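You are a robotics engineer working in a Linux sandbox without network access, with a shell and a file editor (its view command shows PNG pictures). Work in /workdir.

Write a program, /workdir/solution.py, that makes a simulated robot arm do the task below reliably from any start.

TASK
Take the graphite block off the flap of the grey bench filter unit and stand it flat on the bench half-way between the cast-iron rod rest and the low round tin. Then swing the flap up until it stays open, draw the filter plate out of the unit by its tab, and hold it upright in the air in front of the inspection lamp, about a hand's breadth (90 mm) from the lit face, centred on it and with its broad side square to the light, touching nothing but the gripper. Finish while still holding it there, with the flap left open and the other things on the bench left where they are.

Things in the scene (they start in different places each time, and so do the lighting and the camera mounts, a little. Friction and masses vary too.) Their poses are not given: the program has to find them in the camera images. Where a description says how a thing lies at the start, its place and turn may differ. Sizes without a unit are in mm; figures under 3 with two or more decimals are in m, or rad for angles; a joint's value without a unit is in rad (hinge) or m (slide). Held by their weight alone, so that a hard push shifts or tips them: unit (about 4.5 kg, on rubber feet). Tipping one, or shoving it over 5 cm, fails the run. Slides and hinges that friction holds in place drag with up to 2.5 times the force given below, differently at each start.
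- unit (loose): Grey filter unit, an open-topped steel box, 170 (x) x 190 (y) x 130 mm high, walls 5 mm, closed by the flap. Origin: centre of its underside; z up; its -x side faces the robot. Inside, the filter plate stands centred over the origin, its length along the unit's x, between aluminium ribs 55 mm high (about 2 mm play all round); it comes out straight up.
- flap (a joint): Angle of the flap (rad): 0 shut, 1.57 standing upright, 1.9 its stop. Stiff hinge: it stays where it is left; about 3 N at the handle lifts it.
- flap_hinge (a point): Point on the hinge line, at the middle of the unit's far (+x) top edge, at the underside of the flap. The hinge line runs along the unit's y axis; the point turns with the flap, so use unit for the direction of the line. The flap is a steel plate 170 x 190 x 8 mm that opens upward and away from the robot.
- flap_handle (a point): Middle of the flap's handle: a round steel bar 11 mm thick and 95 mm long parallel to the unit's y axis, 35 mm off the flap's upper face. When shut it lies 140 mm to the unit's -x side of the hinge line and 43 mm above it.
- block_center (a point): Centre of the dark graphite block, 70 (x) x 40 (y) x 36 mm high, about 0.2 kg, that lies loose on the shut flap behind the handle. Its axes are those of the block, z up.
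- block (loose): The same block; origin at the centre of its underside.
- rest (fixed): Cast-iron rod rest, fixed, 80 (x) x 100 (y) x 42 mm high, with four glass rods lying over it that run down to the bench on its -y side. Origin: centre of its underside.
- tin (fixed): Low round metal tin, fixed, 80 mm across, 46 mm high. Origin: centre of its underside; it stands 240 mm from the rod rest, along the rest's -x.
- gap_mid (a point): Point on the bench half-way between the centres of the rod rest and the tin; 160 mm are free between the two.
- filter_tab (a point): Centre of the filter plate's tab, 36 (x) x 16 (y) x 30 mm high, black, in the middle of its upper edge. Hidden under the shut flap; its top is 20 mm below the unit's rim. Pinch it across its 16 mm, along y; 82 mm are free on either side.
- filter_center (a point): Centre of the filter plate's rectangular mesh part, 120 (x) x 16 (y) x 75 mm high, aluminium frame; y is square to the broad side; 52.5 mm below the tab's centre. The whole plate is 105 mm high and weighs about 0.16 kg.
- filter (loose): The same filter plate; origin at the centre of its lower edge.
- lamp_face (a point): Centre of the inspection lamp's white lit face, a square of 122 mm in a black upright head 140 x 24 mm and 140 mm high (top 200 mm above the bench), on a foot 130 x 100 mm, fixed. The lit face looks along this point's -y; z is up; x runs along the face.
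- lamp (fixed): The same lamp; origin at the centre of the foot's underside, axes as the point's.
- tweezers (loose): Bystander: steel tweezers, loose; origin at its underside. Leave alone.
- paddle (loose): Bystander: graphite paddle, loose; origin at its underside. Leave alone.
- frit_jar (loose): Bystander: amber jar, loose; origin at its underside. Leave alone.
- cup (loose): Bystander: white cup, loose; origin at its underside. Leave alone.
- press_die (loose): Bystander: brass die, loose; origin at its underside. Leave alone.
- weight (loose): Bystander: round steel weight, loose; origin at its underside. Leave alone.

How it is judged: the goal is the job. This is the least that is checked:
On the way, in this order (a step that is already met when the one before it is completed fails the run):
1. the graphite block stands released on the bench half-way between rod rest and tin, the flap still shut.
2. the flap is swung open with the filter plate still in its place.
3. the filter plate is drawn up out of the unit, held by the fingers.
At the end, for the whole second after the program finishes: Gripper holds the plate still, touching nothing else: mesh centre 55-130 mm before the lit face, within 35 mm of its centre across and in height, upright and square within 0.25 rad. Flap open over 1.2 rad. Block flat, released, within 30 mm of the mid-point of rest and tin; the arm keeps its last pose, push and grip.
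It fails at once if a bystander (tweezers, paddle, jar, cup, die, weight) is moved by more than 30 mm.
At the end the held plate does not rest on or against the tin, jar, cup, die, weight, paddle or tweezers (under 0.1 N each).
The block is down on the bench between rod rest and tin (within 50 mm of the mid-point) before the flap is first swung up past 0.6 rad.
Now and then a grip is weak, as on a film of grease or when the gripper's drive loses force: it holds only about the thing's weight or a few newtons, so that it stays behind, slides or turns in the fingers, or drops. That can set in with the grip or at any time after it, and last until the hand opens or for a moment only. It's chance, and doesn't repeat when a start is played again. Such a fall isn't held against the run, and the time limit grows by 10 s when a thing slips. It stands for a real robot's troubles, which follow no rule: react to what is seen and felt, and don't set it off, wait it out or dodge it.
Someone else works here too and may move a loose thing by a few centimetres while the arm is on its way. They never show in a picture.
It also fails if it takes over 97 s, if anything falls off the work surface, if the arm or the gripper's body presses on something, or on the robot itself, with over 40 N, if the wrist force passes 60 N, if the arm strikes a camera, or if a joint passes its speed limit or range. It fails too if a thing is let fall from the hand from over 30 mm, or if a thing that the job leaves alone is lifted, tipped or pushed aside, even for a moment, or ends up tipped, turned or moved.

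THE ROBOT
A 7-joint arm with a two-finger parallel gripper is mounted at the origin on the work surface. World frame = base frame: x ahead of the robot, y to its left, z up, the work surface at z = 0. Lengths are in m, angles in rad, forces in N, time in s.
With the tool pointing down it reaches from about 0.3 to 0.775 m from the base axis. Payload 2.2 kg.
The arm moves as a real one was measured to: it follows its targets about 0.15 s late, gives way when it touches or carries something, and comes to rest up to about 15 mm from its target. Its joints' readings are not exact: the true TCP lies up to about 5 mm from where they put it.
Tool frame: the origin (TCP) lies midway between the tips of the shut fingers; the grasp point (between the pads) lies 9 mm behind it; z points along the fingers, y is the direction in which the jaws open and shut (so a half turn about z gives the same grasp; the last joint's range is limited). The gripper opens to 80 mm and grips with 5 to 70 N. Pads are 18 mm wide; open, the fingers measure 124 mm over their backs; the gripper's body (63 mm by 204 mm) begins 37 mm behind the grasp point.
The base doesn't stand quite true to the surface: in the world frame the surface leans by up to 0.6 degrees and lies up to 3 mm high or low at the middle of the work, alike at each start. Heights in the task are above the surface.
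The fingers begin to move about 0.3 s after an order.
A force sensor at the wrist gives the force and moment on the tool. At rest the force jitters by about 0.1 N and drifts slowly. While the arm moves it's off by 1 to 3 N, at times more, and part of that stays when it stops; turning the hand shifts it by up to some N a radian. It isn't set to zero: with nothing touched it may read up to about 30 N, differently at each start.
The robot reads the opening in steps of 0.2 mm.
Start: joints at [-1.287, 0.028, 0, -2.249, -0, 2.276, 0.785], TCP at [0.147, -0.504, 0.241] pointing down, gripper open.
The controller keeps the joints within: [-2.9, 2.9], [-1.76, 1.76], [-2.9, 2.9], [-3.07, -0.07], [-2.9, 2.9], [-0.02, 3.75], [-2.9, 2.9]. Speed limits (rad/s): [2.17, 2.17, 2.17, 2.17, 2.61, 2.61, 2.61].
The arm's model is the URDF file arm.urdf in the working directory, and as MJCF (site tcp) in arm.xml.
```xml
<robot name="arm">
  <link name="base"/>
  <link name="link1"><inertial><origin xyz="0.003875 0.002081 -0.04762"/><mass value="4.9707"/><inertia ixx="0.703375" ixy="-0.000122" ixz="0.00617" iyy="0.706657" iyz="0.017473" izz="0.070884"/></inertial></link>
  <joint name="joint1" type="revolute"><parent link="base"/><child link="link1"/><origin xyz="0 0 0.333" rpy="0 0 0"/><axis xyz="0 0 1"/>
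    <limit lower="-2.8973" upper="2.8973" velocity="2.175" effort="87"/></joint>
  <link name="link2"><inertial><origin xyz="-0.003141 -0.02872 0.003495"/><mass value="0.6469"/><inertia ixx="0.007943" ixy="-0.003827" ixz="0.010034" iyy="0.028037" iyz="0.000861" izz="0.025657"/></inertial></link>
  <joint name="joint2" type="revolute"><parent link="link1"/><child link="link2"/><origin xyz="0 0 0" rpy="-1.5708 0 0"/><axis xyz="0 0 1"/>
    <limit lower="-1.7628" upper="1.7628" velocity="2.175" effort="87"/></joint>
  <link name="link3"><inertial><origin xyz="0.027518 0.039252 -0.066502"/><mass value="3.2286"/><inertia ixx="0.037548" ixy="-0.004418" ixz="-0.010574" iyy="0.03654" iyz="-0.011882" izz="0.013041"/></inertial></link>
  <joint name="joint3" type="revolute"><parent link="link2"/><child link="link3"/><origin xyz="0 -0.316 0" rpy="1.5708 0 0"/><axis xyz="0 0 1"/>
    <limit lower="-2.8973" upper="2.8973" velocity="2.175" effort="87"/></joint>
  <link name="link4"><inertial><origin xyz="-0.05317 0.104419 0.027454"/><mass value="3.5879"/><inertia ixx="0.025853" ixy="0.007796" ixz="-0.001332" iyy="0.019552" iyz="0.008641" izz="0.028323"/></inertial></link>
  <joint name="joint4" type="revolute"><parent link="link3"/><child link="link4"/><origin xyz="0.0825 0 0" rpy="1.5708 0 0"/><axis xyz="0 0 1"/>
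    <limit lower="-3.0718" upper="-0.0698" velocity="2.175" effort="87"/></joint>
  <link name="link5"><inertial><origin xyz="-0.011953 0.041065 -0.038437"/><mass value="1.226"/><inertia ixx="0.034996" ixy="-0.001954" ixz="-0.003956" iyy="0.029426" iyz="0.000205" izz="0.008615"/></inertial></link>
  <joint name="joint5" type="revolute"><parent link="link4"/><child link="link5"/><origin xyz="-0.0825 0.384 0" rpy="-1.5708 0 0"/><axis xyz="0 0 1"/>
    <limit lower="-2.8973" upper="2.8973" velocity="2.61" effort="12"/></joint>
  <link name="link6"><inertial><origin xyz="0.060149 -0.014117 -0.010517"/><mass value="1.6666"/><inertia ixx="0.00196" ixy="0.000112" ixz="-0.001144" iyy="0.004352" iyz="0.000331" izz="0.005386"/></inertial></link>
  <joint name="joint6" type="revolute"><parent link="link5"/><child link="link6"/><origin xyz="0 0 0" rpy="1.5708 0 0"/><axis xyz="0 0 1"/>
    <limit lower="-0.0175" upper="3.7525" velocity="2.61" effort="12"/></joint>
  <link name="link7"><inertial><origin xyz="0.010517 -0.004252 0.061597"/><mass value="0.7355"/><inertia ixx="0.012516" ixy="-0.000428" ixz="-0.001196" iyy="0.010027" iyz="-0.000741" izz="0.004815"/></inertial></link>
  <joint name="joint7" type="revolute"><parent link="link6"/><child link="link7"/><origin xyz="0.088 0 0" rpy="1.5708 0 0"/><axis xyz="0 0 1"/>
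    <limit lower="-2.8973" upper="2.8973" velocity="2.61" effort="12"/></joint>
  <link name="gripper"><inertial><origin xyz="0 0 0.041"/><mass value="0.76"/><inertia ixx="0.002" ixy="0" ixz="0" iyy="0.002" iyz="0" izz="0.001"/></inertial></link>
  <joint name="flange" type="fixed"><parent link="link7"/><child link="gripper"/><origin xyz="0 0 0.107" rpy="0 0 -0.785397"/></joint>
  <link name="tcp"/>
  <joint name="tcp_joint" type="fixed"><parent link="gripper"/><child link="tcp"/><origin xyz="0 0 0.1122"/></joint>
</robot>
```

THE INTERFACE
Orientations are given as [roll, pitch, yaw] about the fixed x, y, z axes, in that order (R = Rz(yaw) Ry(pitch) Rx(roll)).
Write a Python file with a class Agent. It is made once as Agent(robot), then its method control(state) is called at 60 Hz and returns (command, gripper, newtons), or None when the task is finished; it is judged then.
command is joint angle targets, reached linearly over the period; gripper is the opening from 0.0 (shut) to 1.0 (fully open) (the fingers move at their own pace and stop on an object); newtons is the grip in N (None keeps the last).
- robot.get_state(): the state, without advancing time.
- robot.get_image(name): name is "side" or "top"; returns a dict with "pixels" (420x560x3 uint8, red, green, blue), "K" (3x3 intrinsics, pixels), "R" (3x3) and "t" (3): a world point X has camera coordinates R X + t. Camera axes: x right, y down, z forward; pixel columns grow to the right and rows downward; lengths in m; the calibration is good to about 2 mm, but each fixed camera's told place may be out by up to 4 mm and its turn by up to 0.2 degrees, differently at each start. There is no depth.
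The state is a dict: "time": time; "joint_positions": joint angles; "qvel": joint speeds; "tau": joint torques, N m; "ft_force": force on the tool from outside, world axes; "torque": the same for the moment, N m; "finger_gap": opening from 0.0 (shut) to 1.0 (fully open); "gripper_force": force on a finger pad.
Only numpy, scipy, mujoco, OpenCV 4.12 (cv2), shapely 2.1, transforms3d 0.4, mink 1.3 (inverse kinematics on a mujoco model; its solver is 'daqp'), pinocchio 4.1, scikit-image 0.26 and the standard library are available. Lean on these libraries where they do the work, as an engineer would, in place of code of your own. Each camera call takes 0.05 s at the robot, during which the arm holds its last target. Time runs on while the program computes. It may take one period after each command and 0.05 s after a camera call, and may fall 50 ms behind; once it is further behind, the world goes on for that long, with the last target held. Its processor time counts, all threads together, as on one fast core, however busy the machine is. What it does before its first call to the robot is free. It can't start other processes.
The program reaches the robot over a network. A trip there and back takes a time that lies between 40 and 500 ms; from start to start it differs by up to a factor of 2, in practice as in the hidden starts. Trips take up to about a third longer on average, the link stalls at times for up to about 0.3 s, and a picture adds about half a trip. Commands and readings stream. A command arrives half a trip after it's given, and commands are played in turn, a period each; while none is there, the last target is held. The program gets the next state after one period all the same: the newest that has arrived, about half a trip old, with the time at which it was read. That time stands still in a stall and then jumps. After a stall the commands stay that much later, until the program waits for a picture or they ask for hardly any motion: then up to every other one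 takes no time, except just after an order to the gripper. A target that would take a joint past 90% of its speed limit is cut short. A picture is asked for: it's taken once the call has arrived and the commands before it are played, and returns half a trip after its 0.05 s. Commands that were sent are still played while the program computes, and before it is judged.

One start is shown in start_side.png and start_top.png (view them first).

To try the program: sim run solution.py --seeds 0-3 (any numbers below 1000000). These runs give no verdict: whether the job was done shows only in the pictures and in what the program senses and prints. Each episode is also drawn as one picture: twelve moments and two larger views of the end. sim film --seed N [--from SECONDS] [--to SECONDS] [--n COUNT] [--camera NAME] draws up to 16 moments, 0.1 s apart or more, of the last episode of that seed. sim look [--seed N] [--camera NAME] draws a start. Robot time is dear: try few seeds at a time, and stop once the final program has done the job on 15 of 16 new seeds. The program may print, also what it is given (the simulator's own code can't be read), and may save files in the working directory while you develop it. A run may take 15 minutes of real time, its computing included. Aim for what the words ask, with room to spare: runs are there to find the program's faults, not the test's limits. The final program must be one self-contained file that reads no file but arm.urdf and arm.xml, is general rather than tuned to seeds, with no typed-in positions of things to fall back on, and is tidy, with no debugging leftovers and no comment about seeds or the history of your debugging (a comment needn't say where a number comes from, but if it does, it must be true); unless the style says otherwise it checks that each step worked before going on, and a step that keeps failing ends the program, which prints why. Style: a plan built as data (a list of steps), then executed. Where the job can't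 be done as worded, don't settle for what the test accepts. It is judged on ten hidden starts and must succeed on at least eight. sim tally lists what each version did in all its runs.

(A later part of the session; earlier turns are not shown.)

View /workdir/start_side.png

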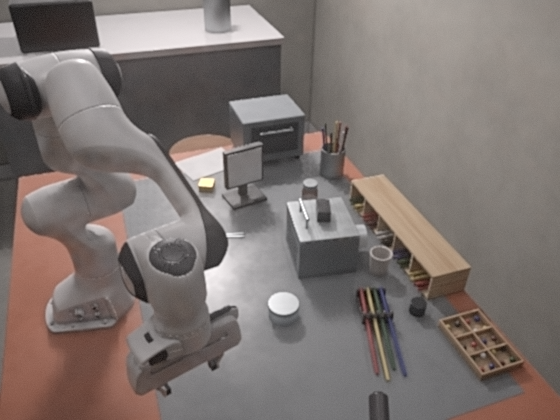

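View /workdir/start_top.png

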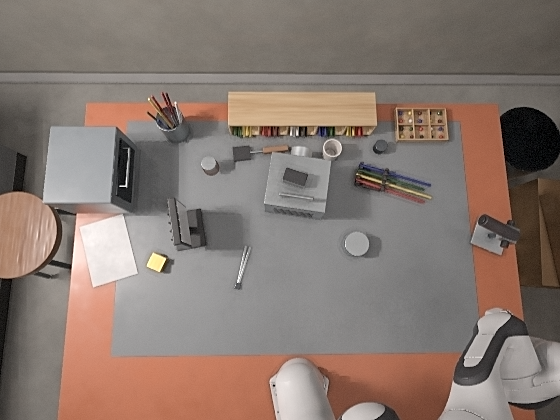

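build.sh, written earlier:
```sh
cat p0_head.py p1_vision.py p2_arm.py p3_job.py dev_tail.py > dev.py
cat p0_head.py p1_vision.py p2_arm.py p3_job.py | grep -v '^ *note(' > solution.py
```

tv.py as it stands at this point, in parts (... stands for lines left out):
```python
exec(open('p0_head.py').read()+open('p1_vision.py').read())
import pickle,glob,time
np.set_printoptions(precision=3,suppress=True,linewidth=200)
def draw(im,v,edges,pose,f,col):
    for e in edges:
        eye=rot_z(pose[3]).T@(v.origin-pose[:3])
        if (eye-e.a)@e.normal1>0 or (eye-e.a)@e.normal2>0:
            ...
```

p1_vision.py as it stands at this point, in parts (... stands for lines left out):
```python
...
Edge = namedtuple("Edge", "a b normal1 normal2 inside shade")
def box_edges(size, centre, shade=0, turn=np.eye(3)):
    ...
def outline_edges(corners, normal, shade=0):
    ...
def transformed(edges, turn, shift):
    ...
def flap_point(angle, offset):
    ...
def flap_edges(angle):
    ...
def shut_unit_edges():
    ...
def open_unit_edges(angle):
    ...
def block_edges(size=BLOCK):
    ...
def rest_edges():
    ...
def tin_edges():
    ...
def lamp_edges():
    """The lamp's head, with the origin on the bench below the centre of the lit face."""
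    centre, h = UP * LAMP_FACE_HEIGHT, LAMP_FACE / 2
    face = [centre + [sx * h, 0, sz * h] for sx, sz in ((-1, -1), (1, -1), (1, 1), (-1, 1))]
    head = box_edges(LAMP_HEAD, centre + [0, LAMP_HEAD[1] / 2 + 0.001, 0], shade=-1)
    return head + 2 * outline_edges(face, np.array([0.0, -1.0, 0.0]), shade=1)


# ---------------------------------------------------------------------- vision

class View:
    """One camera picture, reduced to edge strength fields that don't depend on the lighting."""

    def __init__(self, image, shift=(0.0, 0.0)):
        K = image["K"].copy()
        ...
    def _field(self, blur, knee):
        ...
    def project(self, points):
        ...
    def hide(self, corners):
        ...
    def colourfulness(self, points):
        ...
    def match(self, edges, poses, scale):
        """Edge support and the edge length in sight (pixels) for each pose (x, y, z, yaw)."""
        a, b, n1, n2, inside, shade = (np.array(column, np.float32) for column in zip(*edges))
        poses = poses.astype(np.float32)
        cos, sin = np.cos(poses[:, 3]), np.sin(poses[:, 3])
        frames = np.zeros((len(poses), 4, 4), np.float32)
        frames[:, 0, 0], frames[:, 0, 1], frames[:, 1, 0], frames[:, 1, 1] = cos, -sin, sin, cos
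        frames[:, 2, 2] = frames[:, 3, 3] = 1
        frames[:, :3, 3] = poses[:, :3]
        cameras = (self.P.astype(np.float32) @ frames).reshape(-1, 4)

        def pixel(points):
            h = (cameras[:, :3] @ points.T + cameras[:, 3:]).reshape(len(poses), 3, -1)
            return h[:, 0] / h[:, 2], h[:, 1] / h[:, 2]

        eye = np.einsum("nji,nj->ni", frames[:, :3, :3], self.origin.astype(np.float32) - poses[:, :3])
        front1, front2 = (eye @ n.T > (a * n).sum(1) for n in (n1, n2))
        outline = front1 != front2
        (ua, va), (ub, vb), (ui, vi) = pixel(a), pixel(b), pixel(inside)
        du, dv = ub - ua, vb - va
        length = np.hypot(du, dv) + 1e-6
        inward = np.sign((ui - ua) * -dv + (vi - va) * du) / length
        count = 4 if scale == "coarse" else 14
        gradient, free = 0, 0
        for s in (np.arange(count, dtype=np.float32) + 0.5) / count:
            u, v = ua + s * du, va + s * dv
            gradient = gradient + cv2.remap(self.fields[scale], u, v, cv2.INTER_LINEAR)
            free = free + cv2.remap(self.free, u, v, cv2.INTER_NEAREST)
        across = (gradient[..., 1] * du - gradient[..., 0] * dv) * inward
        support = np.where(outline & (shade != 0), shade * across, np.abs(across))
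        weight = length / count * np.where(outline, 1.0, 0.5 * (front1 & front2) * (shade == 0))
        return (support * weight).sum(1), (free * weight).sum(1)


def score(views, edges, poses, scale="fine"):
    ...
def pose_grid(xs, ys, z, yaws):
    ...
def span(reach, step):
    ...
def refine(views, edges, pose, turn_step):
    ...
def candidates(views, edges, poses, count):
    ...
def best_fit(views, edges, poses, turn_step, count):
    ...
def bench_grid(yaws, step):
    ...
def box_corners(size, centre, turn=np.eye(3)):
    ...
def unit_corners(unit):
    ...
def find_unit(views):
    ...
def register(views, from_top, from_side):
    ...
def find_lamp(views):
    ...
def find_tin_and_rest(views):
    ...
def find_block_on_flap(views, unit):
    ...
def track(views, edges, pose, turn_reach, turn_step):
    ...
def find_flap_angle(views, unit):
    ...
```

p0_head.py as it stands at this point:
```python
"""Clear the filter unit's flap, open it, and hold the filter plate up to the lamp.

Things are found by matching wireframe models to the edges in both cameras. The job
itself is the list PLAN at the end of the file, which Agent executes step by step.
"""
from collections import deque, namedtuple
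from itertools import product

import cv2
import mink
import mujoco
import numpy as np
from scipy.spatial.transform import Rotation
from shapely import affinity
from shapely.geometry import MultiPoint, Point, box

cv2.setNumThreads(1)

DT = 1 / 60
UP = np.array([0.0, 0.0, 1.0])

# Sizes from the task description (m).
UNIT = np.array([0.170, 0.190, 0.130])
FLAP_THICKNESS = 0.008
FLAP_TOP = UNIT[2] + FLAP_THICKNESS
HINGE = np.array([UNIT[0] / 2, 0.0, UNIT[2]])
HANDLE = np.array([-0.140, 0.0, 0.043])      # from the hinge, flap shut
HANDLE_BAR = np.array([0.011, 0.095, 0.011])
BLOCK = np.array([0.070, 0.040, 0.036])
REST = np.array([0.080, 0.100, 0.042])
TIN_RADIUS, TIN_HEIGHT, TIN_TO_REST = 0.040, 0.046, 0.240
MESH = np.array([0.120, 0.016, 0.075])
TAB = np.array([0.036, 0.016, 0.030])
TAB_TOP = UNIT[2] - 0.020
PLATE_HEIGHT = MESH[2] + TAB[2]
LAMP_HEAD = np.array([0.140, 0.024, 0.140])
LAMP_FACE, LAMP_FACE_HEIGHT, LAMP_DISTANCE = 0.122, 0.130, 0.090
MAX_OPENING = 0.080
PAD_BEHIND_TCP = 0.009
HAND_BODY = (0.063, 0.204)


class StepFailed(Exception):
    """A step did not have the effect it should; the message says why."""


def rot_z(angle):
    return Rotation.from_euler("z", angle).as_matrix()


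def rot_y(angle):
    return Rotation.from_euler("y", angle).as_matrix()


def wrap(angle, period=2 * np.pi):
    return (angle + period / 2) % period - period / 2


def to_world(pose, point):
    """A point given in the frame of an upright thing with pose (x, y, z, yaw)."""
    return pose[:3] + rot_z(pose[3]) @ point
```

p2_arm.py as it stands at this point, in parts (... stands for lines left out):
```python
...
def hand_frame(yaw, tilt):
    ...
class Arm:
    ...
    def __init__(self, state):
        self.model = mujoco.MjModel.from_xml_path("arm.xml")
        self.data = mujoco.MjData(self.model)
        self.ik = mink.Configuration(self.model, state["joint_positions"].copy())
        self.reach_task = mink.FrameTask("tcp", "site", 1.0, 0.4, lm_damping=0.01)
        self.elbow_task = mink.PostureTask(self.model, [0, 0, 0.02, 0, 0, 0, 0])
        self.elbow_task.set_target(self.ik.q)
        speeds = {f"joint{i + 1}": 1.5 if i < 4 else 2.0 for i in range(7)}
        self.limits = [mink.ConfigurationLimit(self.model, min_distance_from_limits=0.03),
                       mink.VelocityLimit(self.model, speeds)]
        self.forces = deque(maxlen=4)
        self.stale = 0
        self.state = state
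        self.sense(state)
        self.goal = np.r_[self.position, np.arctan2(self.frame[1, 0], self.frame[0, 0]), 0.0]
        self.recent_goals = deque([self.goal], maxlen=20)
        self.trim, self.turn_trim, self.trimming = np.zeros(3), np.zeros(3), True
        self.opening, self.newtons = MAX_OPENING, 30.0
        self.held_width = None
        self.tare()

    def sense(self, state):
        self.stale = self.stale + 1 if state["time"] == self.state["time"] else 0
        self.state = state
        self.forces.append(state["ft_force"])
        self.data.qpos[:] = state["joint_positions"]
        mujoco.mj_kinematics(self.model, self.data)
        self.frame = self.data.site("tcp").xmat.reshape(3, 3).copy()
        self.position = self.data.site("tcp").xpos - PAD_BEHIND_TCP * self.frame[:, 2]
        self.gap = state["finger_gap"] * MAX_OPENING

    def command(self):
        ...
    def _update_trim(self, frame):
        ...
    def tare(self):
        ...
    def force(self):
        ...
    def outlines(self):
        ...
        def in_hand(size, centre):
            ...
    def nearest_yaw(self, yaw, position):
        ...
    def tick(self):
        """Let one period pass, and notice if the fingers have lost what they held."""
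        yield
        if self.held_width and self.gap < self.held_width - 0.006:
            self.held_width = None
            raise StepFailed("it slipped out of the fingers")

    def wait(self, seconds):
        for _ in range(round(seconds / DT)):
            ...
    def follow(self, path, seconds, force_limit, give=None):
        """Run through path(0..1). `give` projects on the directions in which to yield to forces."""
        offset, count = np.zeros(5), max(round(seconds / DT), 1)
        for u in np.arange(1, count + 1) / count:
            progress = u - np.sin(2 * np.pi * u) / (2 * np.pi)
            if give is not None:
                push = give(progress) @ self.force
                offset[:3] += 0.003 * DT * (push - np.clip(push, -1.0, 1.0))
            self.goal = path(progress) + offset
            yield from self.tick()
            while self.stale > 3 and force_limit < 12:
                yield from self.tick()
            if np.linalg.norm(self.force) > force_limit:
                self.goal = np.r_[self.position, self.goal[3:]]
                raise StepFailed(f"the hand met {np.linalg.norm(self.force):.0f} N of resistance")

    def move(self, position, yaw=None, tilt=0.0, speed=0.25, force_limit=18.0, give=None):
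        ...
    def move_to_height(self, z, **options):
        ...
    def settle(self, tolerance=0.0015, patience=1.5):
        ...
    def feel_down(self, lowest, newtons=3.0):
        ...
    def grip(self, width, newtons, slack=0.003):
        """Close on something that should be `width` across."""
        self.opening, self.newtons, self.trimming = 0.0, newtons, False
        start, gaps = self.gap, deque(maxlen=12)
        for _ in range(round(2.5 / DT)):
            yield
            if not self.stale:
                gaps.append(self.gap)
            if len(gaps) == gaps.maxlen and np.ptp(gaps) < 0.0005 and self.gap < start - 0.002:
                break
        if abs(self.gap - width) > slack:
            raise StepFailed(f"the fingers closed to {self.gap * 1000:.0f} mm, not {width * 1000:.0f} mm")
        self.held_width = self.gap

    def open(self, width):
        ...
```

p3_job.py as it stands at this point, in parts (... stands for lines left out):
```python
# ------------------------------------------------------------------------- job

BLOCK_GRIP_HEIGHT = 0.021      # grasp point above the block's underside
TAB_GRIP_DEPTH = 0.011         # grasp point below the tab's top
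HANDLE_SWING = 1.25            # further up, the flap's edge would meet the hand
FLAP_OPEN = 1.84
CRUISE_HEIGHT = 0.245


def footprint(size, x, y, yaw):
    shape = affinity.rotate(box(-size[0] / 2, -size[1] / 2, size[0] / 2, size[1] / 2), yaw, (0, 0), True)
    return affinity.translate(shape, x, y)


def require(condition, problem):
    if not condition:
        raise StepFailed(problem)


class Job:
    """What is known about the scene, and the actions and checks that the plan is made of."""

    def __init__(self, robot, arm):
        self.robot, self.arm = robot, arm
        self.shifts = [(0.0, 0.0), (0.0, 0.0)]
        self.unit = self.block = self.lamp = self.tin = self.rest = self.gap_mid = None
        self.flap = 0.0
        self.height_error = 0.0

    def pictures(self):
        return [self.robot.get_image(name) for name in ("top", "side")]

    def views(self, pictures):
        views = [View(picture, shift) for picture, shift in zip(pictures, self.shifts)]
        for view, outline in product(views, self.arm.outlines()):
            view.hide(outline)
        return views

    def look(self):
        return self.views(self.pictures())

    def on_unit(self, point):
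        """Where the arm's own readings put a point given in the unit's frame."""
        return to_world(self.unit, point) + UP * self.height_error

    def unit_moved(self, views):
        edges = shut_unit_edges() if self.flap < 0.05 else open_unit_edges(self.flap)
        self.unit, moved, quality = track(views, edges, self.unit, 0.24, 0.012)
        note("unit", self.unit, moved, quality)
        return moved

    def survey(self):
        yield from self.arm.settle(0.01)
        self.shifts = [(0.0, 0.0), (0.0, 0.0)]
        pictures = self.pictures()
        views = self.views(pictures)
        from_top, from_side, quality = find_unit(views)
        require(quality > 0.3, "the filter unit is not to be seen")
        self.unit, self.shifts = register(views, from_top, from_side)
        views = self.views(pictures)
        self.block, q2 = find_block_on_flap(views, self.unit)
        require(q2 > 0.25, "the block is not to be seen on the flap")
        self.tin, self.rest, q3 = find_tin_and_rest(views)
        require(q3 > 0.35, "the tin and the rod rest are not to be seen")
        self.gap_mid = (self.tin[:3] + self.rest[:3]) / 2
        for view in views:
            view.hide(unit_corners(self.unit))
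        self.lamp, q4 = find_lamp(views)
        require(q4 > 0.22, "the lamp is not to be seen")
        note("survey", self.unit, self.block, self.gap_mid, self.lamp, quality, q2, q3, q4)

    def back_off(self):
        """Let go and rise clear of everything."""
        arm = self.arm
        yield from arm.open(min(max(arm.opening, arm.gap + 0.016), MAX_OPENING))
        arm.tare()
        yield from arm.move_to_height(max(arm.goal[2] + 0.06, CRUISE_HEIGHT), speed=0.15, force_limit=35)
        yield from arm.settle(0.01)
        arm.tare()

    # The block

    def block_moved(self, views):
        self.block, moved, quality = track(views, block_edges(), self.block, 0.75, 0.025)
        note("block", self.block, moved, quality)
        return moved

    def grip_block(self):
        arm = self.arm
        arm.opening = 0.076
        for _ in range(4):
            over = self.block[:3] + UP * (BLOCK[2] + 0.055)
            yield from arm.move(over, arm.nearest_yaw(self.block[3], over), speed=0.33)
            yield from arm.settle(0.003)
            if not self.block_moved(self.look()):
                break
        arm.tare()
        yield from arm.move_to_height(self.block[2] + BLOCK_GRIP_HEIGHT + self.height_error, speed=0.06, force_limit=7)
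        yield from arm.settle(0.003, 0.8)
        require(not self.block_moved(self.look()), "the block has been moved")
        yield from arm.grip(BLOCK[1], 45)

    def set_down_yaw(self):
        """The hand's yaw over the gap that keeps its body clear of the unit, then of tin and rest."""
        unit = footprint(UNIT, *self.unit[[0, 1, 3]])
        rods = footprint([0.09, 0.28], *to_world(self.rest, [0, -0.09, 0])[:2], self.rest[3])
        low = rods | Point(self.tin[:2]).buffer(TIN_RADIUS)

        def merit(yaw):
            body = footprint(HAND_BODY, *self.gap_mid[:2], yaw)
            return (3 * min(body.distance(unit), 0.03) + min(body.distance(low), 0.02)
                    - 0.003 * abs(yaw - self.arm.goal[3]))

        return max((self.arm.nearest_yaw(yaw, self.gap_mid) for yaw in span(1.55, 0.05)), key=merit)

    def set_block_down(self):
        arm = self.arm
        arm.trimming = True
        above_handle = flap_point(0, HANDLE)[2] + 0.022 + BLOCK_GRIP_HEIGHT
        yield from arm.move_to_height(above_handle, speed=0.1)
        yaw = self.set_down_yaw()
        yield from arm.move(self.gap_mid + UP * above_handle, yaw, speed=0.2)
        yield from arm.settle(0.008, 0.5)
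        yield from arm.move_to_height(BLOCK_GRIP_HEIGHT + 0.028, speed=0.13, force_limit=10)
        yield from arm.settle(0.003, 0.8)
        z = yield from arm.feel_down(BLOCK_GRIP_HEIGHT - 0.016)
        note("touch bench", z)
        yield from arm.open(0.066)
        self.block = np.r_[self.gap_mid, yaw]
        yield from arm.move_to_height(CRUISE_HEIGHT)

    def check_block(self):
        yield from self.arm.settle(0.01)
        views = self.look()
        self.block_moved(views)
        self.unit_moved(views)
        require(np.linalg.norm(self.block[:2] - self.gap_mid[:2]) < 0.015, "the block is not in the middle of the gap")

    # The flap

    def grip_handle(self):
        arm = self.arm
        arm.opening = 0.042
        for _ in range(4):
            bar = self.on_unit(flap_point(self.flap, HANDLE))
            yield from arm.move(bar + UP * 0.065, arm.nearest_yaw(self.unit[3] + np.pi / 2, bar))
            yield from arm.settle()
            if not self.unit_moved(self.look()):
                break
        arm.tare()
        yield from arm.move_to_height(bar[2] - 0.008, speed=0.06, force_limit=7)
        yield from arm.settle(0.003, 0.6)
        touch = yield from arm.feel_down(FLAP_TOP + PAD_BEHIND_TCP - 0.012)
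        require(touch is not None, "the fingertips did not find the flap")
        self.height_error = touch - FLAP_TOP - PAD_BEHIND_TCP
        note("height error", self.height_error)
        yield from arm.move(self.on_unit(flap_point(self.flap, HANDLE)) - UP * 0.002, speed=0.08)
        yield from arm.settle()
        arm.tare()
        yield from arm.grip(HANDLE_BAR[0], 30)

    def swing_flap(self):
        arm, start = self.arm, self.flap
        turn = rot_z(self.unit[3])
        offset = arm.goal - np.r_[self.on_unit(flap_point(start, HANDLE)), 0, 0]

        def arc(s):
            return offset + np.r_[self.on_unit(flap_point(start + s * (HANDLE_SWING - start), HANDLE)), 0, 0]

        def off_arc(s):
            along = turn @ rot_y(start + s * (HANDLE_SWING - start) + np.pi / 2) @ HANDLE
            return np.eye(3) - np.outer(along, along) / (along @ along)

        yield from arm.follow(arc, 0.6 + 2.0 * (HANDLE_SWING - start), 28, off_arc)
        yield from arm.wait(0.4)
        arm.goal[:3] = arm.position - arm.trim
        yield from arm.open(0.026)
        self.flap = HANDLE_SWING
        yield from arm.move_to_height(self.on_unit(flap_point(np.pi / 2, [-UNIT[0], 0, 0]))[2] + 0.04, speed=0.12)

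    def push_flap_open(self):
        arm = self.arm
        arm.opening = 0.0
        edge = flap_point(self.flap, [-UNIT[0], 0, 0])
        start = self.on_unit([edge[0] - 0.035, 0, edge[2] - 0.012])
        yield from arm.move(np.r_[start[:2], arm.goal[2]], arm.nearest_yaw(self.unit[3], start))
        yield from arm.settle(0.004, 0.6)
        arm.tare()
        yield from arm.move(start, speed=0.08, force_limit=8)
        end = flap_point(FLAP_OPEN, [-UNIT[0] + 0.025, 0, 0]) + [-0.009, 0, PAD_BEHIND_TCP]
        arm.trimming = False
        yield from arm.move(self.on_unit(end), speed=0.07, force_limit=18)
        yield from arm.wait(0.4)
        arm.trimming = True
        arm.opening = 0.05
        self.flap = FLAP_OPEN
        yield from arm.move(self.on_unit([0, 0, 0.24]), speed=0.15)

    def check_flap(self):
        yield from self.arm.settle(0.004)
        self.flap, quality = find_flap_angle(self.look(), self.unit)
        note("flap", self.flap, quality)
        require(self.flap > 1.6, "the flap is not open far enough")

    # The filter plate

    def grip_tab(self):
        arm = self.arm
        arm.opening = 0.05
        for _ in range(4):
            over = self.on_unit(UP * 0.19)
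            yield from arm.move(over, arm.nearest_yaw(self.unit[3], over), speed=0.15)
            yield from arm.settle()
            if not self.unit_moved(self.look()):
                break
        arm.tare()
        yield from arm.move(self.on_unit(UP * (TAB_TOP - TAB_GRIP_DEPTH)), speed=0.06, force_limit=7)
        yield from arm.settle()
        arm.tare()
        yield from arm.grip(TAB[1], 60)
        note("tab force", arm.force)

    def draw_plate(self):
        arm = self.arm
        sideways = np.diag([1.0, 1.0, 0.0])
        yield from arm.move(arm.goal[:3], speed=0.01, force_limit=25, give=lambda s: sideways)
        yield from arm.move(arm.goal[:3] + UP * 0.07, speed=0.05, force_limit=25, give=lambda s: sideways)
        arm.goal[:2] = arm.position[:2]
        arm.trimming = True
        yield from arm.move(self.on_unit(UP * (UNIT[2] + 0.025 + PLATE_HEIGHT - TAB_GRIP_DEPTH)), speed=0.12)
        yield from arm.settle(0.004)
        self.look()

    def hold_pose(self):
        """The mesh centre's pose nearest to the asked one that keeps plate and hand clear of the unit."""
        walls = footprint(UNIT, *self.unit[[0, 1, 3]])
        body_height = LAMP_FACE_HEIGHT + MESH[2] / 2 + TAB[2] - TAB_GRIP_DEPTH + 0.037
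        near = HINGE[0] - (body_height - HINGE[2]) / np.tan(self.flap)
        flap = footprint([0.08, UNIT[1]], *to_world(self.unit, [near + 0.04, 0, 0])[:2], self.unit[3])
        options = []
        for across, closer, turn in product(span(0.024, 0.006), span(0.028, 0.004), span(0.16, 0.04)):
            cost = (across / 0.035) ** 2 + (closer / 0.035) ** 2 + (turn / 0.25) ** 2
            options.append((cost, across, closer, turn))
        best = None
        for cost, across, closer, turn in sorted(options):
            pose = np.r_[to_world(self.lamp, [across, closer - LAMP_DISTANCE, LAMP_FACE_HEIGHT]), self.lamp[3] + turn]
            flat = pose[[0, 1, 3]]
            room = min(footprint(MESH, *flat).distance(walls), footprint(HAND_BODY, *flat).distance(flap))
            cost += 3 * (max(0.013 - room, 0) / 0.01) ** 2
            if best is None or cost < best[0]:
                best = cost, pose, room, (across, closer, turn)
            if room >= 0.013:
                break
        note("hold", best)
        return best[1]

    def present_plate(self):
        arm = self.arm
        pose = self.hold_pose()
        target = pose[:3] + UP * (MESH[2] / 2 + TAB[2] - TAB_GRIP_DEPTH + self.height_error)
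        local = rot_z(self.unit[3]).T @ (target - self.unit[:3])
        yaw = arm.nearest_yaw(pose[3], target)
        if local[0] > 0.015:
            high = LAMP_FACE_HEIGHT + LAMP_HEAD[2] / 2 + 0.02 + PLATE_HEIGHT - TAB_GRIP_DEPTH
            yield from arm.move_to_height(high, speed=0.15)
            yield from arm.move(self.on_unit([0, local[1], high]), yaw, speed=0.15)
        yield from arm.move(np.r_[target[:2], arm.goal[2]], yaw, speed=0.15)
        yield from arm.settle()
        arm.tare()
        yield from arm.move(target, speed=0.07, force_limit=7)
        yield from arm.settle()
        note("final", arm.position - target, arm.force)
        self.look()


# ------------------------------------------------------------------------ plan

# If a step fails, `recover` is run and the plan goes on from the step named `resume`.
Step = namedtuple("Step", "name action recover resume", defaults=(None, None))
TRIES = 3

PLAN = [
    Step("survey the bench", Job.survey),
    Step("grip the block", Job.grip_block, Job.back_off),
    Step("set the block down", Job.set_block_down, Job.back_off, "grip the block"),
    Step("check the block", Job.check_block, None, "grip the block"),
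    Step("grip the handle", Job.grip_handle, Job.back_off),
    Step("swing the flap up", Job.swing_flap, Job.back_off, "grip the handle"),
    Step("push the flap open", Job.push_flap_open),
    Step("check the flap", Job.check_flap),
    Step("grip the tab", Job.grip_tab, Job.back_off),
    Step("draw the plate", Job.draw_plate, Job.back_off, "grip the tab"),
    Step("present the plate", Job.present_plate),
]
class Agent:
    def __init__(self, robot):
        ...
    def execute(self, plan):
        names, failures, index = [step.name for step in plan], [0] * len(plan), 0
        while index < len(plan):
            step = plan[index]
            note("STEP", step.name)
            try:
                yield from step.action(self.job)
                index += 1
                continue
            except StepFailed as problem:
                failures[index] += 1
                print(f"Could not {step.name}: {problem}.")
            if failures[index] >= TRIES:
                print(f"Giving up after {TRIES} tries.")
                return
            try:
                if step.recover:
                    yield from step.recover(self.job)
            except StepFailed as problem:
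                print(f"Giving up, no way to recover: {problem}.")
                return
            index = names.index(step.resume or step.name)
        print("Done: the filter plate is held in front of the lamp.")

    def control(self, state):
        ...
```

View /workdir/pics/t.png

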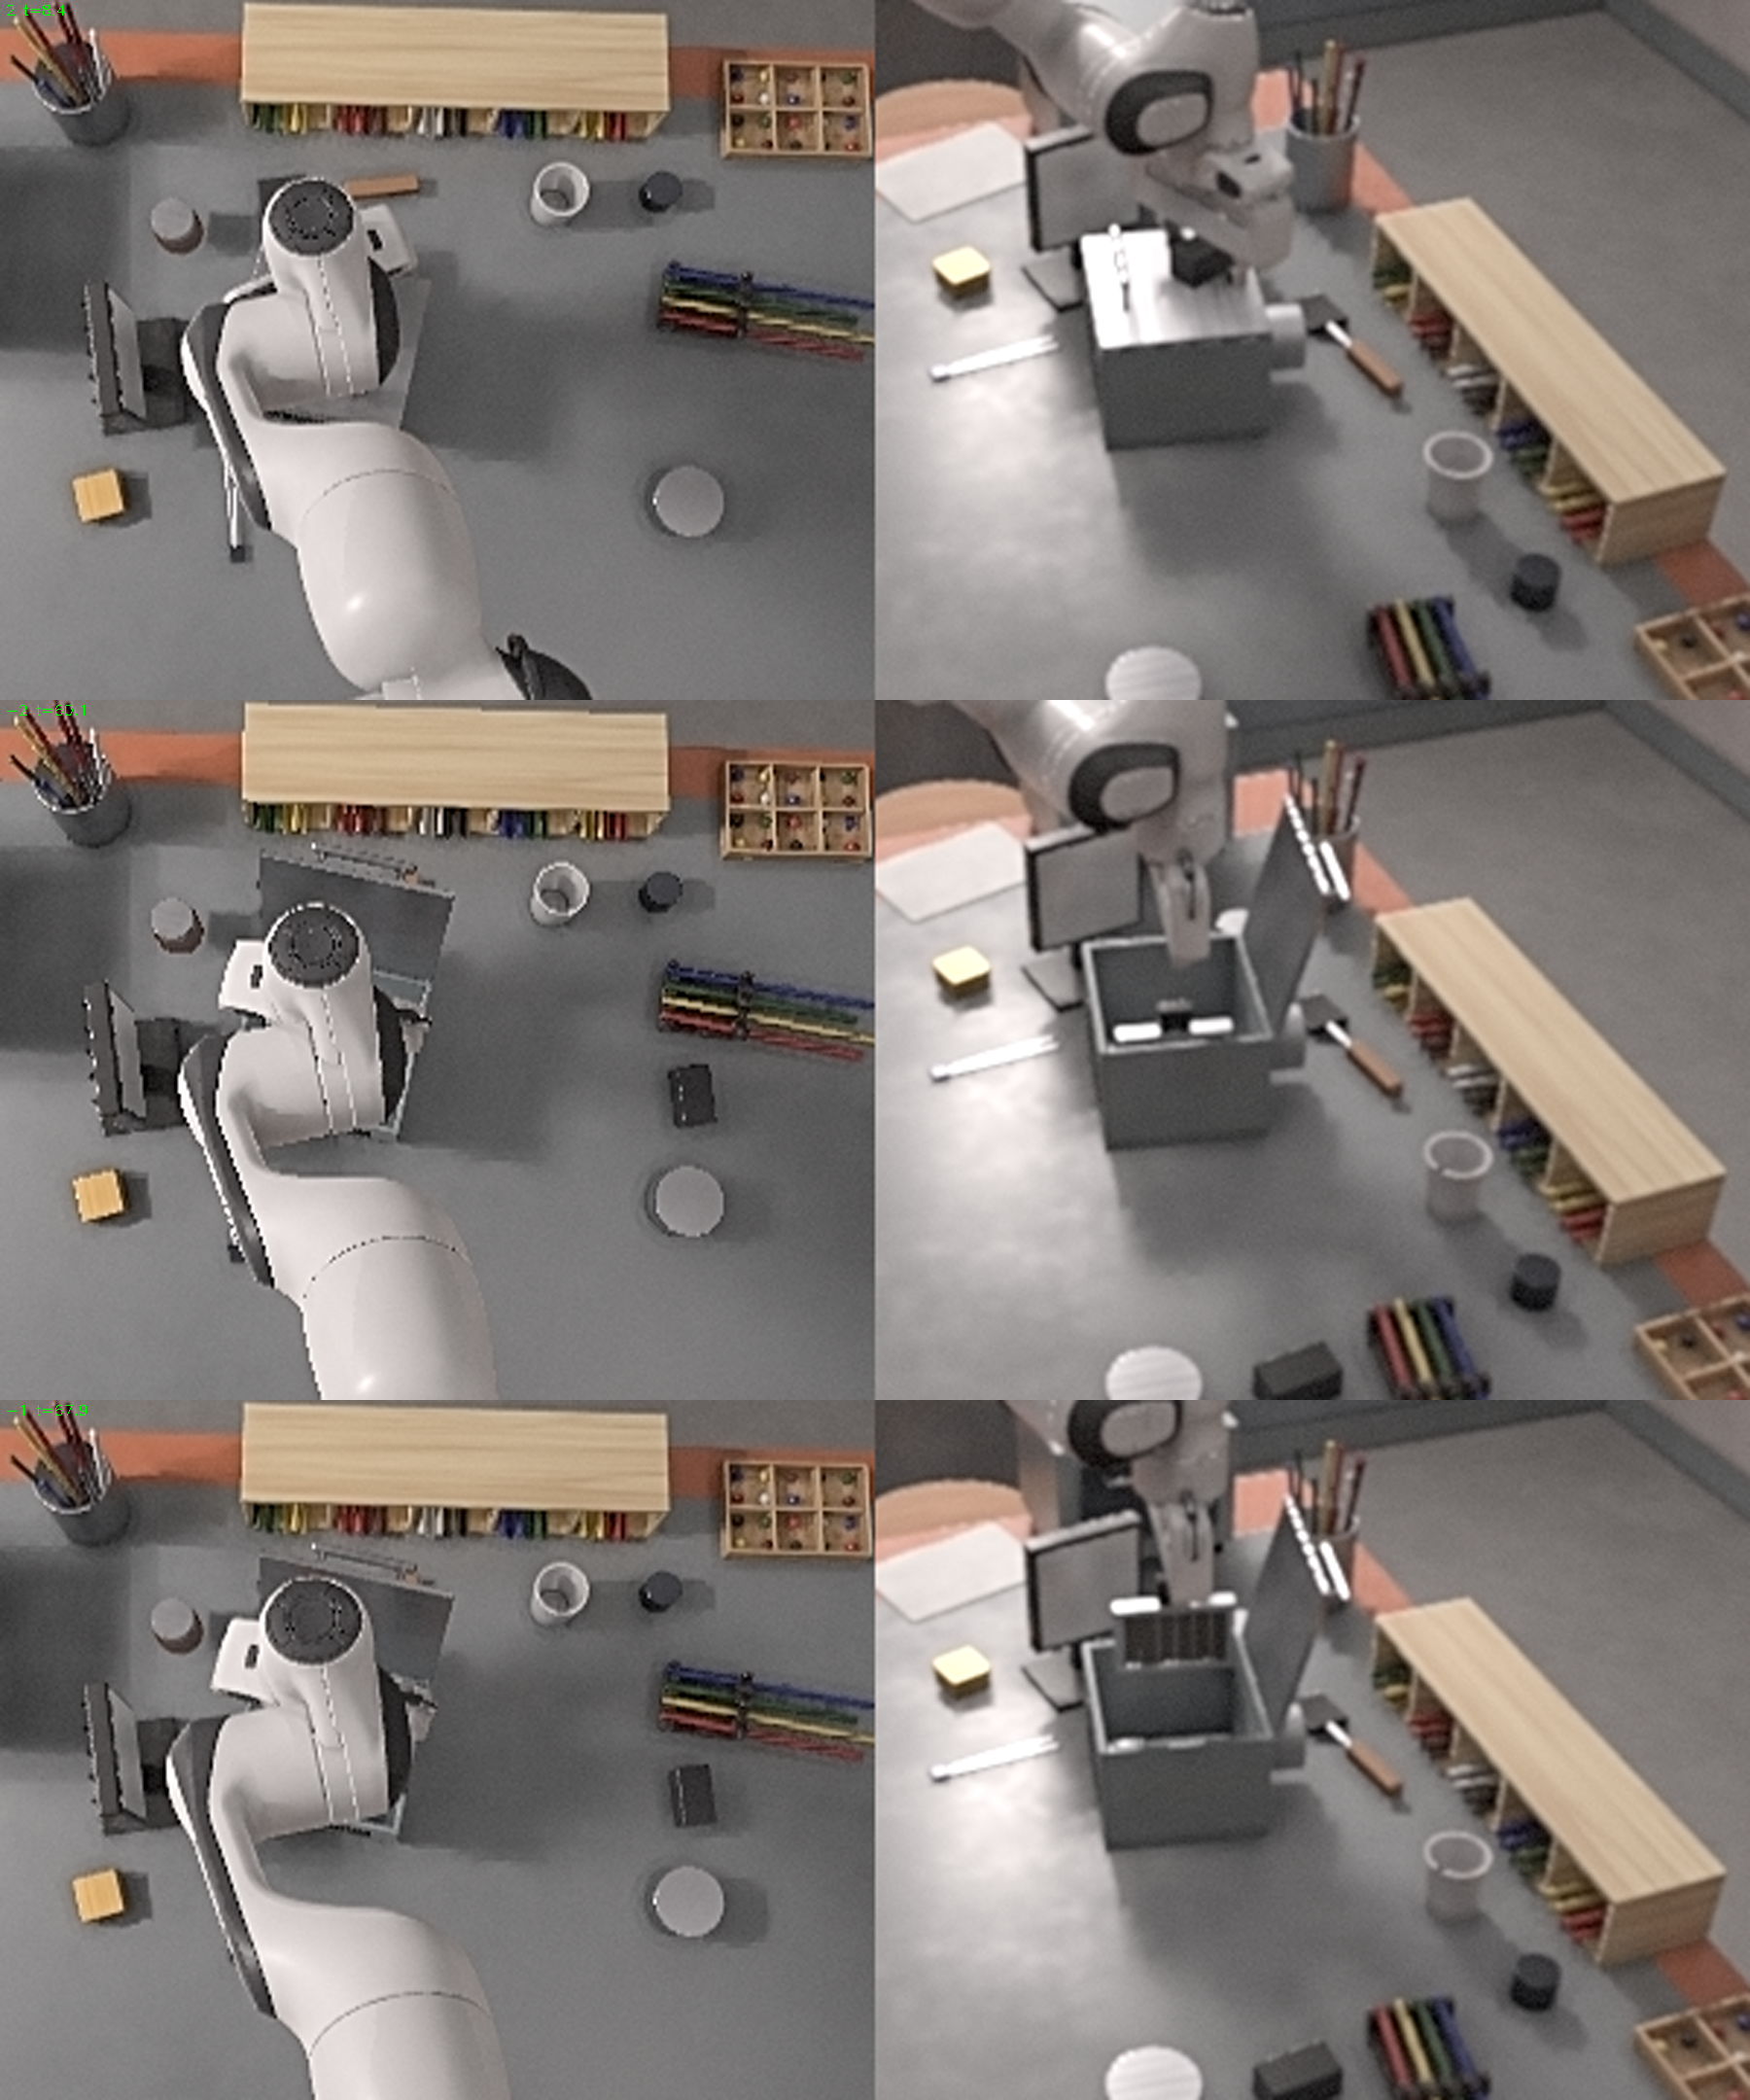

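```bash
cd /workdir; python - <<'E'
def sub(s,a,b):
    assert s.count(a)==1,(a,s.count(a)); return s.replace(a,b)
def between(s,a,b,new):
    i=s.index(a); j=s.index(b,i); return s[:i]+new+s[j:]
s=open('p1_vision.py').read()
s=sub(s,'''        return (support * weight).sum(1), (free * weight).sum(1)''','''        return (support * weight).sum(1), ((0.85 * free + 0.15 * count) * weight).sum(1)''')
s=sub(s,"Edge support and the edge length in sight (pixels) for each pose (x, y, z, yaw).","Edge support and edge length (pixels; hidden parts count little) per pose (x, y, z, yaw).")
s=sub(s,'''# ---------------------------------------------------------------------- vision''','''def plate_edges(turn=np.eye(3)):
    """The filter plate's mesh part, with the origin at its centre."""
    return box_edges(MESH, np.zeros(3), turn=turn)


# ---------------------------------------------------------------------- vision''')
s+='''def find_held_plate(views, grasp, yaw, tilt):
    """The mesh centre's offset from the grasp point (x, z) and the plate's pitch, in the hand's frame."""
    fits = []
    for pitch in span(0.6, 0.04):
        slides = pose_grid(span(0.02, 0.002), [0], 0, [0])[:, None, :3] + np.outer(np.arange(-0.02, 0.011, 0.002), UP)
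        slides = slides.reshape(-1, 3)
        offsets = (slides - UP * GRASP_TO_MESH) @ rot_y(pitch).T
        centres = grasp + offsets @ (rot_z(yaw) @ rot_y(tilt)).T
        scores = score(views, plate_edges(rot_y(pitch + tilt)), np.c_[centres, np.full(len(centres), yaw)])
        scores -= 2.0 * np.linalg.norm(slides, axis=1) + 0.1 * abs(pitch)
        fits.append((offsets[scores.argmax()], pitch, scores.max()))
    return max(fits, key=lambda fit: fit[2])


'''
open('p1_vision.py','w').write(s)
s=open('p0_head.py').read()
s=sub(s,'''HAND_BODY = (0.063, 0.204)
''','''HAND_BODY, BODY_BEHIND_GRASP = (0.063, 0.204), 0.037
FLAP_STOP = 1.9

BLOCK_GRIP_HEIGHT = 0.021                    # grasp point above the block's underside
TAB_GRIP_DEPTH = 0.011                       # grasp point below the tab's top
GRASP_TO_MESH = PLATE_HEIGHT - TAB_GRIP_DEPTH - MESH[2] / 2
HANDLE_SWING = 1.25                          # further up, the flap's edge would near the hand
PUSHABLE = 1.0                               # from here the flap can be pushed open from inside
CRUISE_HEIGHT = 0.245
''')
open('p0_head.py','w').write(s)

s=open('p2_arm.py').read()
s=sub(s,"give(progress) @","give() @")
s=sub(s,'''        self.held_width = None
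        self.tare()''','''        self.held_width, self.insist_on_firm = None, False
        self.tare()''')
s=sub(s,'''        self.forces.append(state["ft_force"])
''','''        self.forces.append(state["ft_force"])
        self.pad_forces.append(state["gripper_force"])
''')
s=sub(s,"self.forces = deque(maxlen=4)","self.forces, self.pad_forces = deque(maxlen=4), deque(maxlen=5)")
s=sub(s,'''            raise StepFailed("it slipped out of the fingers")
''','''            raise StepFailed("it slipped out of the fingers")
        if self.held_width and self.insist_on_firm and max(self.pad_forces) < 0.5 * self.newtons:
            raise StepFailed(f"the grip has gone weak ({self.pad_forces[-1]:.0f} N)")
''')
s=sub(s,"        self.held_width = self.gap\n","        self.held_width, self.insist_on_firm = self.gap, True\n")
s=sub(s,"notice if the fingers have lost what they held","notice if the fingers lose, or barely hold, what they held")
s=sub(s,"`give` projects on","`give()` projects on")
open('p2_arm.py','w').write(s)

s=open('p3_job.py').read()
s=between(s,"BLOCK_GRIP_HEIGHT = ","def footprint","")
s=sub(s,'''        for view in views:
            view.hide(unit_corners(self.unit))
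''','')
s=sub(s,'''        require(not self.block_moved(self.look()), "the block has been moved")
''','')
s=sub(s,'''        yield from arm.move_to_height(above_handle, speed=0.1)
''','''        yield from arm.move_to_height(above_handle, speed=0.1)
        arm.insist_on_firm = False
''')
s=between(s,"    def grip_handle","    # The filter plate",'''    def find_flap(self):
        yield from self.back_off()
        self.flap, quality = find_flap_angle(self.look(), self.unit)
        note("flap", self.flap, quality)
        if self.flap < 0.05:
            self.flap = 0.0

    def flap_is_up(self):
        return self.flap >= PUSHABLE

    def grip_handle(self):
        arm = self.arm
        arm.opening = 0.042 if self.flap < 0.7 else 0.032
        for _ in range(4):
            bar = self.on_unit(flap_point(self.flap, HANDLE))
            yield from arm.move(bar + UP * 0.06, arm.nearest_yaw(self.unit[3] + np.pi / 2, bar), speed=0.3)
            yield from arm.settle(0.002)
            if not self.unit_moved(self.look()):
                break
        arm.tare()
        if self.flap == 0 and not self.height_known:
            yield from arm.move_to_height(bar[2] - 0.010, speed=0.06, force_limit=7)
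            yield from arm.settle(0.004, 0.6)
            touch = yield from arm.feel_down(FLAP_TOP + PAD_BEHIND_TCP - 0.012)
            require(touch is not None, "the fingertips did not find the flap")
            self.height_error, self.height_known = touch - FLAP_TOP - PAD_BEHIND_TCP, True
            note("height error", self.height_error)
            yield from arm.move(self.on_unit(flap_point(0, HANDLE)) - UP * 0.003, speed=0.08)
        else:
            yield from arm.move(bar - UP * 0.003, speed=0.06, force_limit=7)
        yield from arm.settle(0.002, 1.0)
        arm.tare()
        yield from arm.grip(HANDLE_BAR[0], 30)

    def swing_flap(self):
        arm, start = self.arm, self.flap
        offset = arm.goal - np.r_[self.on_unit(flap_point(start, HANDLE)), 0, 0]

        def arc(s):
            return offset + np.r_[self.on_unit(flap_point(start + s * (HANDLE_SWING - start), HANDLE)), 0, 0]

        def radius():
            return rot_z(self.unit[3]).T @ (arm.position - offset[:3] - self.on_unit(HINGE))

        def off_arc():
            along = rot_z(self.unit[3]) @ np.cross([0, 1, 0], radius())
            return np.eye(3) - np.outer(along, along) / (along @ along)

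        yield from arm.follow(arc, 0.6 + 2.0 * (HANDLE_SWING - start), 28, off_arc)
        yield from arm.wait(0.4)
        self.flap = np.arctan2(radius()[2], -radius()[0]) - np.arctan2(HANDLE[2], -HANDLE[0])
        note("swung", self.flap, np.linalg.norm(radius()))
        require(self.flap_is_up(), "the flap did not come up")
        arm.goal[:3] = arm.position - arm.trim
        yield from arm.open(0.026)
        yield from arm.move_to_height(self.on_unit(HINGE)[2] + UNIT[0] + 0.04, speed=0.12)

    def push_flap_open(self):
        """Push the flap's inner side, just under its free edge, with the side of the shut fingers."""
        arm = self.arm

        def fingers_at(angle):
            edge = flap_point(angle, [-UNIT[0], 0, 0])
            return self.on_unit(edge - [0.009 + 0.021 * max(np.tan(angle - np.pi / 2), 0), 0, 0.012])

        arm.opening = 0.0
        start = min(self.flap, np.pi / 2)
        stand_off = rot_z(self.unit[3]) @ [-0.028, 0, 0]
        before = fingers_at(start) + stand_off
        yaw = arm.nearest_yaw(self.unit[3], before)
        yield from arm.move(np.r_[before[:2], max(arm.goal[2], before[2] + 0.03)], yaw)
        yield from arm.settle(0.005, 0.5)
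        arm.tare()
        yield from arm.move(before, speed=0.08, force_limit=8)
        arm.trimming = False
        yield from arm.follow(lambda s: np.r_[fingers_at(start + s * (FLAP_STOP - start)) + (1 - s) * stand_off, yaw, 0],
                              2.2, 20)
        yield from arm.wait(0.4)
        arm.trimming, arm.opening, self.flap = True, 0.05, FLAP_STOP - 0.06
        yield from arm.move(self.on_unit(UP * 0.21), speed=0.2)

    def check_flap(self):
        yield from self.arm.settle(0.003)
        views = self.look()
        self.unit_moved(views)
        self.flap, quality = find_flap_angle(views, self.unit)
        note("flap", self.flap, quality)
        require(self.flap > 1.6, "the flap is not open far enough")

''')
s=sub(s,"        self.height_error = 0.0\n","        self.height_error, self.height_known = 0.0, False\n        self.plate_offset, self.plate_pitch = None, 0.0\n")
s=between(s,"    def grip_tab","    def hold_pose",'''    def grip_tab(self):
        arm = self.arm
        arm.opening = 0.05
        for _ in range(4):
            over = self.on_unit(UP * 0.16)
            yield from arm.move(over, arm.nearest_yaw(self.unit[3], over), speed=0.15)
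            yield from arm.settle(0.002)
            if not self.unit_moved(self.look()):
                break
        arm.tare()
        yield from arm.move(self.on_unit(UP * (TAB_TOP - TAB_GRIP_DEPTH)), speed=0.06, force_limit=7)
        yield from arm.settle()
        arm.tare()
        yield from arm.grip(TAB[1], 60)
        note("tab force", arm.force)

    def draw_plate(self):
        arm = self.arm

        def sideways():
            return np.diag([1.0, 1.0, 0.0])

        yield from arm.move(arm.goal[:3], force_limit=25, give=sideways)
        yield from arm.move_to_height(arm.goal[2] + 0.05, speed=0.045, force_limit=25, give=sideways)
        arm.insist_on_firm, arm.trimming = False, True
        yield from arm.move(self.on_unit(UP * (UNIT[2] + 0.03 + PLATE_HEIGHT - TAB_GRIP_DEPTH)), speed=0.09)

    def see_plate_in_hand(self):
        arm = self.arm
        yield from arm.settle(0.004, 0.8)
        side = self.look()[1]
        if not footprint(UNIT, *self.unit[[0, 1, 3]]).contains(Point(arm.position[:2])):
            side.hide(unit_corners(self.unit))
        grasp = arm.position - UP * self.height_error
        self.plate_offset, self.plate_pitch, quality = find_held_plate([side], grasp, *arm.goal[3:])
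        note("in hand", self.plate_offset + UP * GRASP_TO_MESH, self.plate_pitch, quality)

''')
s=sub(s,"MESH[2] / 2 + TAB[2] - TAB_GRIP_DEPTH + 0.037","GRASP_TO_MESH + BODY_BEHIND_GRASP")
s=sub(s,"pose[:3] + UP * (MESH[2] / 2 + TAB[2] - TAB_GRIP_DEPTH + self.height_error)","pose[:3] + UP * (GRASP_TO_MESH + self.height_error)")
s=sub(s,'''arm.force)
        self.look()''','''arm.force)
        yield from self.see_plate_in_hand()''')
s=sub(s,"give=","give=") if False else s
s=between(s,"# If a step fails","class Agent",'''# A step is left out if `skip` holds. If it fails, `recover` is run and the plan goes on
# from the step named `resume` (by default the same one).
Step = namedtuple("Step", "name action recover resume skip", defaults=(None, None, None))
TRIES = 3

PLAN = [
    Step("survey the bench", Job.survey),
    Step("grip the block", Job.grip_block, Job.back_off),
    Step("set the block down", Job.set_block_down, Job.back_off, "grip the block"),
    Step("check the block", Job.check_block, None, "grip the block"),
    Step("grip the handle", Job.grip_handle, Job.find_flap, skip=Job.flap_is_up),
    Step("swing the flap up", Job.swing_flap, Job.find_flap, "grip the handle", skip=Job.flap_is_up),
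    Step("push the flap open", Job.push_flap_open, Job.find_flap, "grip the handle"),
    Step("check the flap", Job.check_flap, Job.find_flap, "grip the handle"),
    Step("grip the tab", Job.grip_tab, Job.back_off),
    Step("draw the plate", Job.draw_plate, Job.back_off, "grip the tab"),
    Step("see", Job.see_plate_in_hand),
    Step("present the plate", Job.present_plate),
]


''')
s=sub(s,"                yield from step.action(self.job)\n","                if not (step.skip and step.skip(self.job)):\n                    yield from step.action(self.job)\n")
open('p3_job.py','w').write(s)
E
sh build.sh; sim run dev.py --seeds 0-3 | grep -v STEP
```

```text
seed 0: ran (62.32 s, 1.02 s of it while the program computed)
  peaks (forces smoothed over 0.04 s; joint_speed as a share of its limit): {'wrist_N': 16.99, 'joint_speed': 0.67}
  printed:
    id 6698999142
    0.0 survey [ 0.499 -0.083  0.    -0.237] [ 0.542 -0.046  0.138  0.57 ] [ 0.469 -0.264  0.   ] [0.482 0.305 0.    0.082] 0.494 0.568 0.628 0.481
    4.4 block [ 0.542 -0.046  0.138  0.57 ] False 0.548
    Could not set the block down: the grip has gone weak (17 N).
    10.7 block [ 0.542 -0.046  0.138  0.57 ] False 0.543
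    20.4 touch bench 0.019
    22.4 block [ 0.469 -0.264  0.     1.1  ] False 0.501
    22.4 unit [ 0.499 -0.083  0.    -0.237] False 0.478
    25.2 unit [ 0.499 -0.083  0.    -0.237] False 0.463
    28.4 height error 0.003
    34.6 swung 1.198 0.158
    43.6 unit [ 0.499 -0.083  0.    -0.237] False 0.475
    43.6 flap 1.880 0.489
    45.7 unit [ 0.499 -0.083  0.    -0.237] False 0.499
    49.9 tab force [ 0.003 -0.027 -0.331]
    53.7 in hand [-0.002  0.     0.006] 0.000 0.510
    53.7 hold (np.float64(0.0), array([0.49 , 0.215, 0.13 , 0.082]), 0.1695324988885134, (np.float64(0.0), np.float64(0.0), np.float64(0.0)))
    60.6 final [-0.     0.     0.001] [ 0.05  -0.039 -0.067]
    60.6 in hand [0.006 0.    0.01 ] 0.000 0.401
    Done: the filter plate is held in front of the lamp.
seed 1: ran (54.66 s, 1.07 s of it while the program computed)
  peaks (forces smoothed over 0.04 s; joint_speed as a share of its limit): {'wrist_N': 12.18, 'joint_speed': 0.7}
  printed:
    id 6698991061
    0.0 survey [0.458 0.151 0.    0.212] [0.49  0.155 0.138 0.505] [ 0.497 -0.251  0.   ] [0.479 0.386 0.    0.278] 0.485 0.677 0.495 0.489
    4.0 block [0.49  0.155 0.138 0.505] False 0.518
    15.2 touch bench 0.018
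    17.3 block [ 0.497 -0.251  0.     0.5  ] False 0.476
    17.3 unit [0.458 0.151 0.    0.212] False 0.519
    20.3 unit [0.458 0.151 0.    0.212] False 0.441
    23.1 height error 0.004
    29.0 swung 1.195 0.156
    37.9 unit [0.458 0.151 0.    0.212] False 0.496
    37.9 flap 1.820 0.521
    39.5 unit [0.458 0.151 0.    0.212] False 0.433
    43.2 tab force [-0.082  0.245 -0.246]
    47.0 in hand [-0.002  0.     0.006] 0.000 0.433
    47.0 hold (np.float64(0.21995102040816322), array([0.493, 0.297, 0.13 , 0.198]), 0.013499836029578204, (np.float64(-0.012), np.float64(0.0), np.float64(-0.08)))
    52.9 final [ 0.001  0.    -0.   ] [-0.226  0.371 -0.285]
    52.9 in hand [ 0.  0. -0.] 0.000 0.359
    Done: the filter plate is held in front of the lamp.
seed 2: ran (57.39 s, 2.21 s of it while the program computed)
  peaks (forces smoothed over 0.04 s; joint_speed as a share of its limit): {'wrist_N': 8.29, 'joint_speed': 0.67}
  printed:
    id 6698844238
    0.0 survey [ 0.545  0.123  0.    -0.206] [0.578 0.128 0.138 0.425] [ 0.498 -0.307  0.   ] [0.521 0.337 0.    0.158] 0.488 0.580 0.577 0.388
    6.2 block [0.578 0.128 0.138 0.425] False 0.437
    17.4 touch bench 0.015
    19.9 block [ 0.498 -0.307  0.     0.1  ] False 0.574
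    19.9 unit [ 0.545  0.123  0.    -0.206] False 0.486
    22.7 unit [ 0.545  0.123  0.    -0.206] False 0.508
    25.5 height error 0.005
    31.5 swung 1.178 0.156
    40.5 unit [ 0.545  0.123  0.    -0.206] False 0.464
    40.5 flap 1.860 0.461
    42.4 unit [ 0.545  0.123  0.    -0.206] False 0.490
    46.6 tab force [ 0.199  0.049 -0.642]
    50.5 in hand [-0.008  0.     0.004] 0.000 0.473
    50.5 hold (np.float64(0.14387365965501187), array([0.533, 0.26 , 0.13 , 0.117]), 0.012844796988125379, (np.float64(0.0), np.float64(0.012), np.float64(-0.04)))
    55.6 final [0.    0.    0.001] [ 0.382  0.209 -0.082]
    55.6 in hand [0.005 0.    0.   ] -0.080 0.395
    Done: the filter plate is held in front of the lamp.
seed 3: ran (54.46 s, 1.87 s of it while the program computed)
  peaks (forces smoothed over 0.04 s; joint_speed as a share of its limit): {'wrist_N': 13.9, 'joint_speed': 0.65}
  printed:
    id 6698846191
    0.0 survey [ 0.521 -0.03   0.     0.043] [ 0.537 -0.035  0.138  0.057] [ 0.526 -0.339  0.   ] [ 0.507  0.437  0.    -0.122] 0.570 0.658 0.583 0.461
    4.3 block [ 0.537 -0.035  0.138  0.057] False 0.553
    14.4 touch bench 0.018
    16.7 block [ 0.525 -0.344  0.     0.125] True 0.389
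    16.7 unit [ 0.521 -0.03   0.     0.043] False 0.569
    19.1 unit [ 0.521 -0.03   0.     0.043] False 0.509
    21.9 height error 0.004
    27.9 swung 1.208 0.155
    36.9 unit [ 0.521 -0.03   0.     0.043] False 0.536
    36.9 flap 1.820 0.510
    38.9 unit [ 0.521 -0.03   0.     0.043] False 0.547
    41.7 tab force [-0.051  0.152 -0.369]
    45.5 in hand [-0.01   0.     0.002] 0.000 0.438
    45.5 hold (np.float64(0.0), array([ 0.496,  0.348,  0.13 , -0.122]), 0.20555177957875068, (np.float64(0.0), np.float64(0.0), np.float64(0.0)))
    52.7 final [0.    0.    0.001] [-0.234  0.031  0.08 ]
    52.8 in hand [-0.008  0.     0.008] 0.040 0.487
    Done: the filter plate is held in front of the lamp.
seed 0 drawn, picture: /workdir/pics/film_18_0.png
seed 1 drawn, picture: /workdir/pics/film_18_1.png
seed 2 drawn, picture: /workdir/pics/film_18_2.png
seed 3 drawn, picture: /workdir/pics/film_18_3.png
4 run
```

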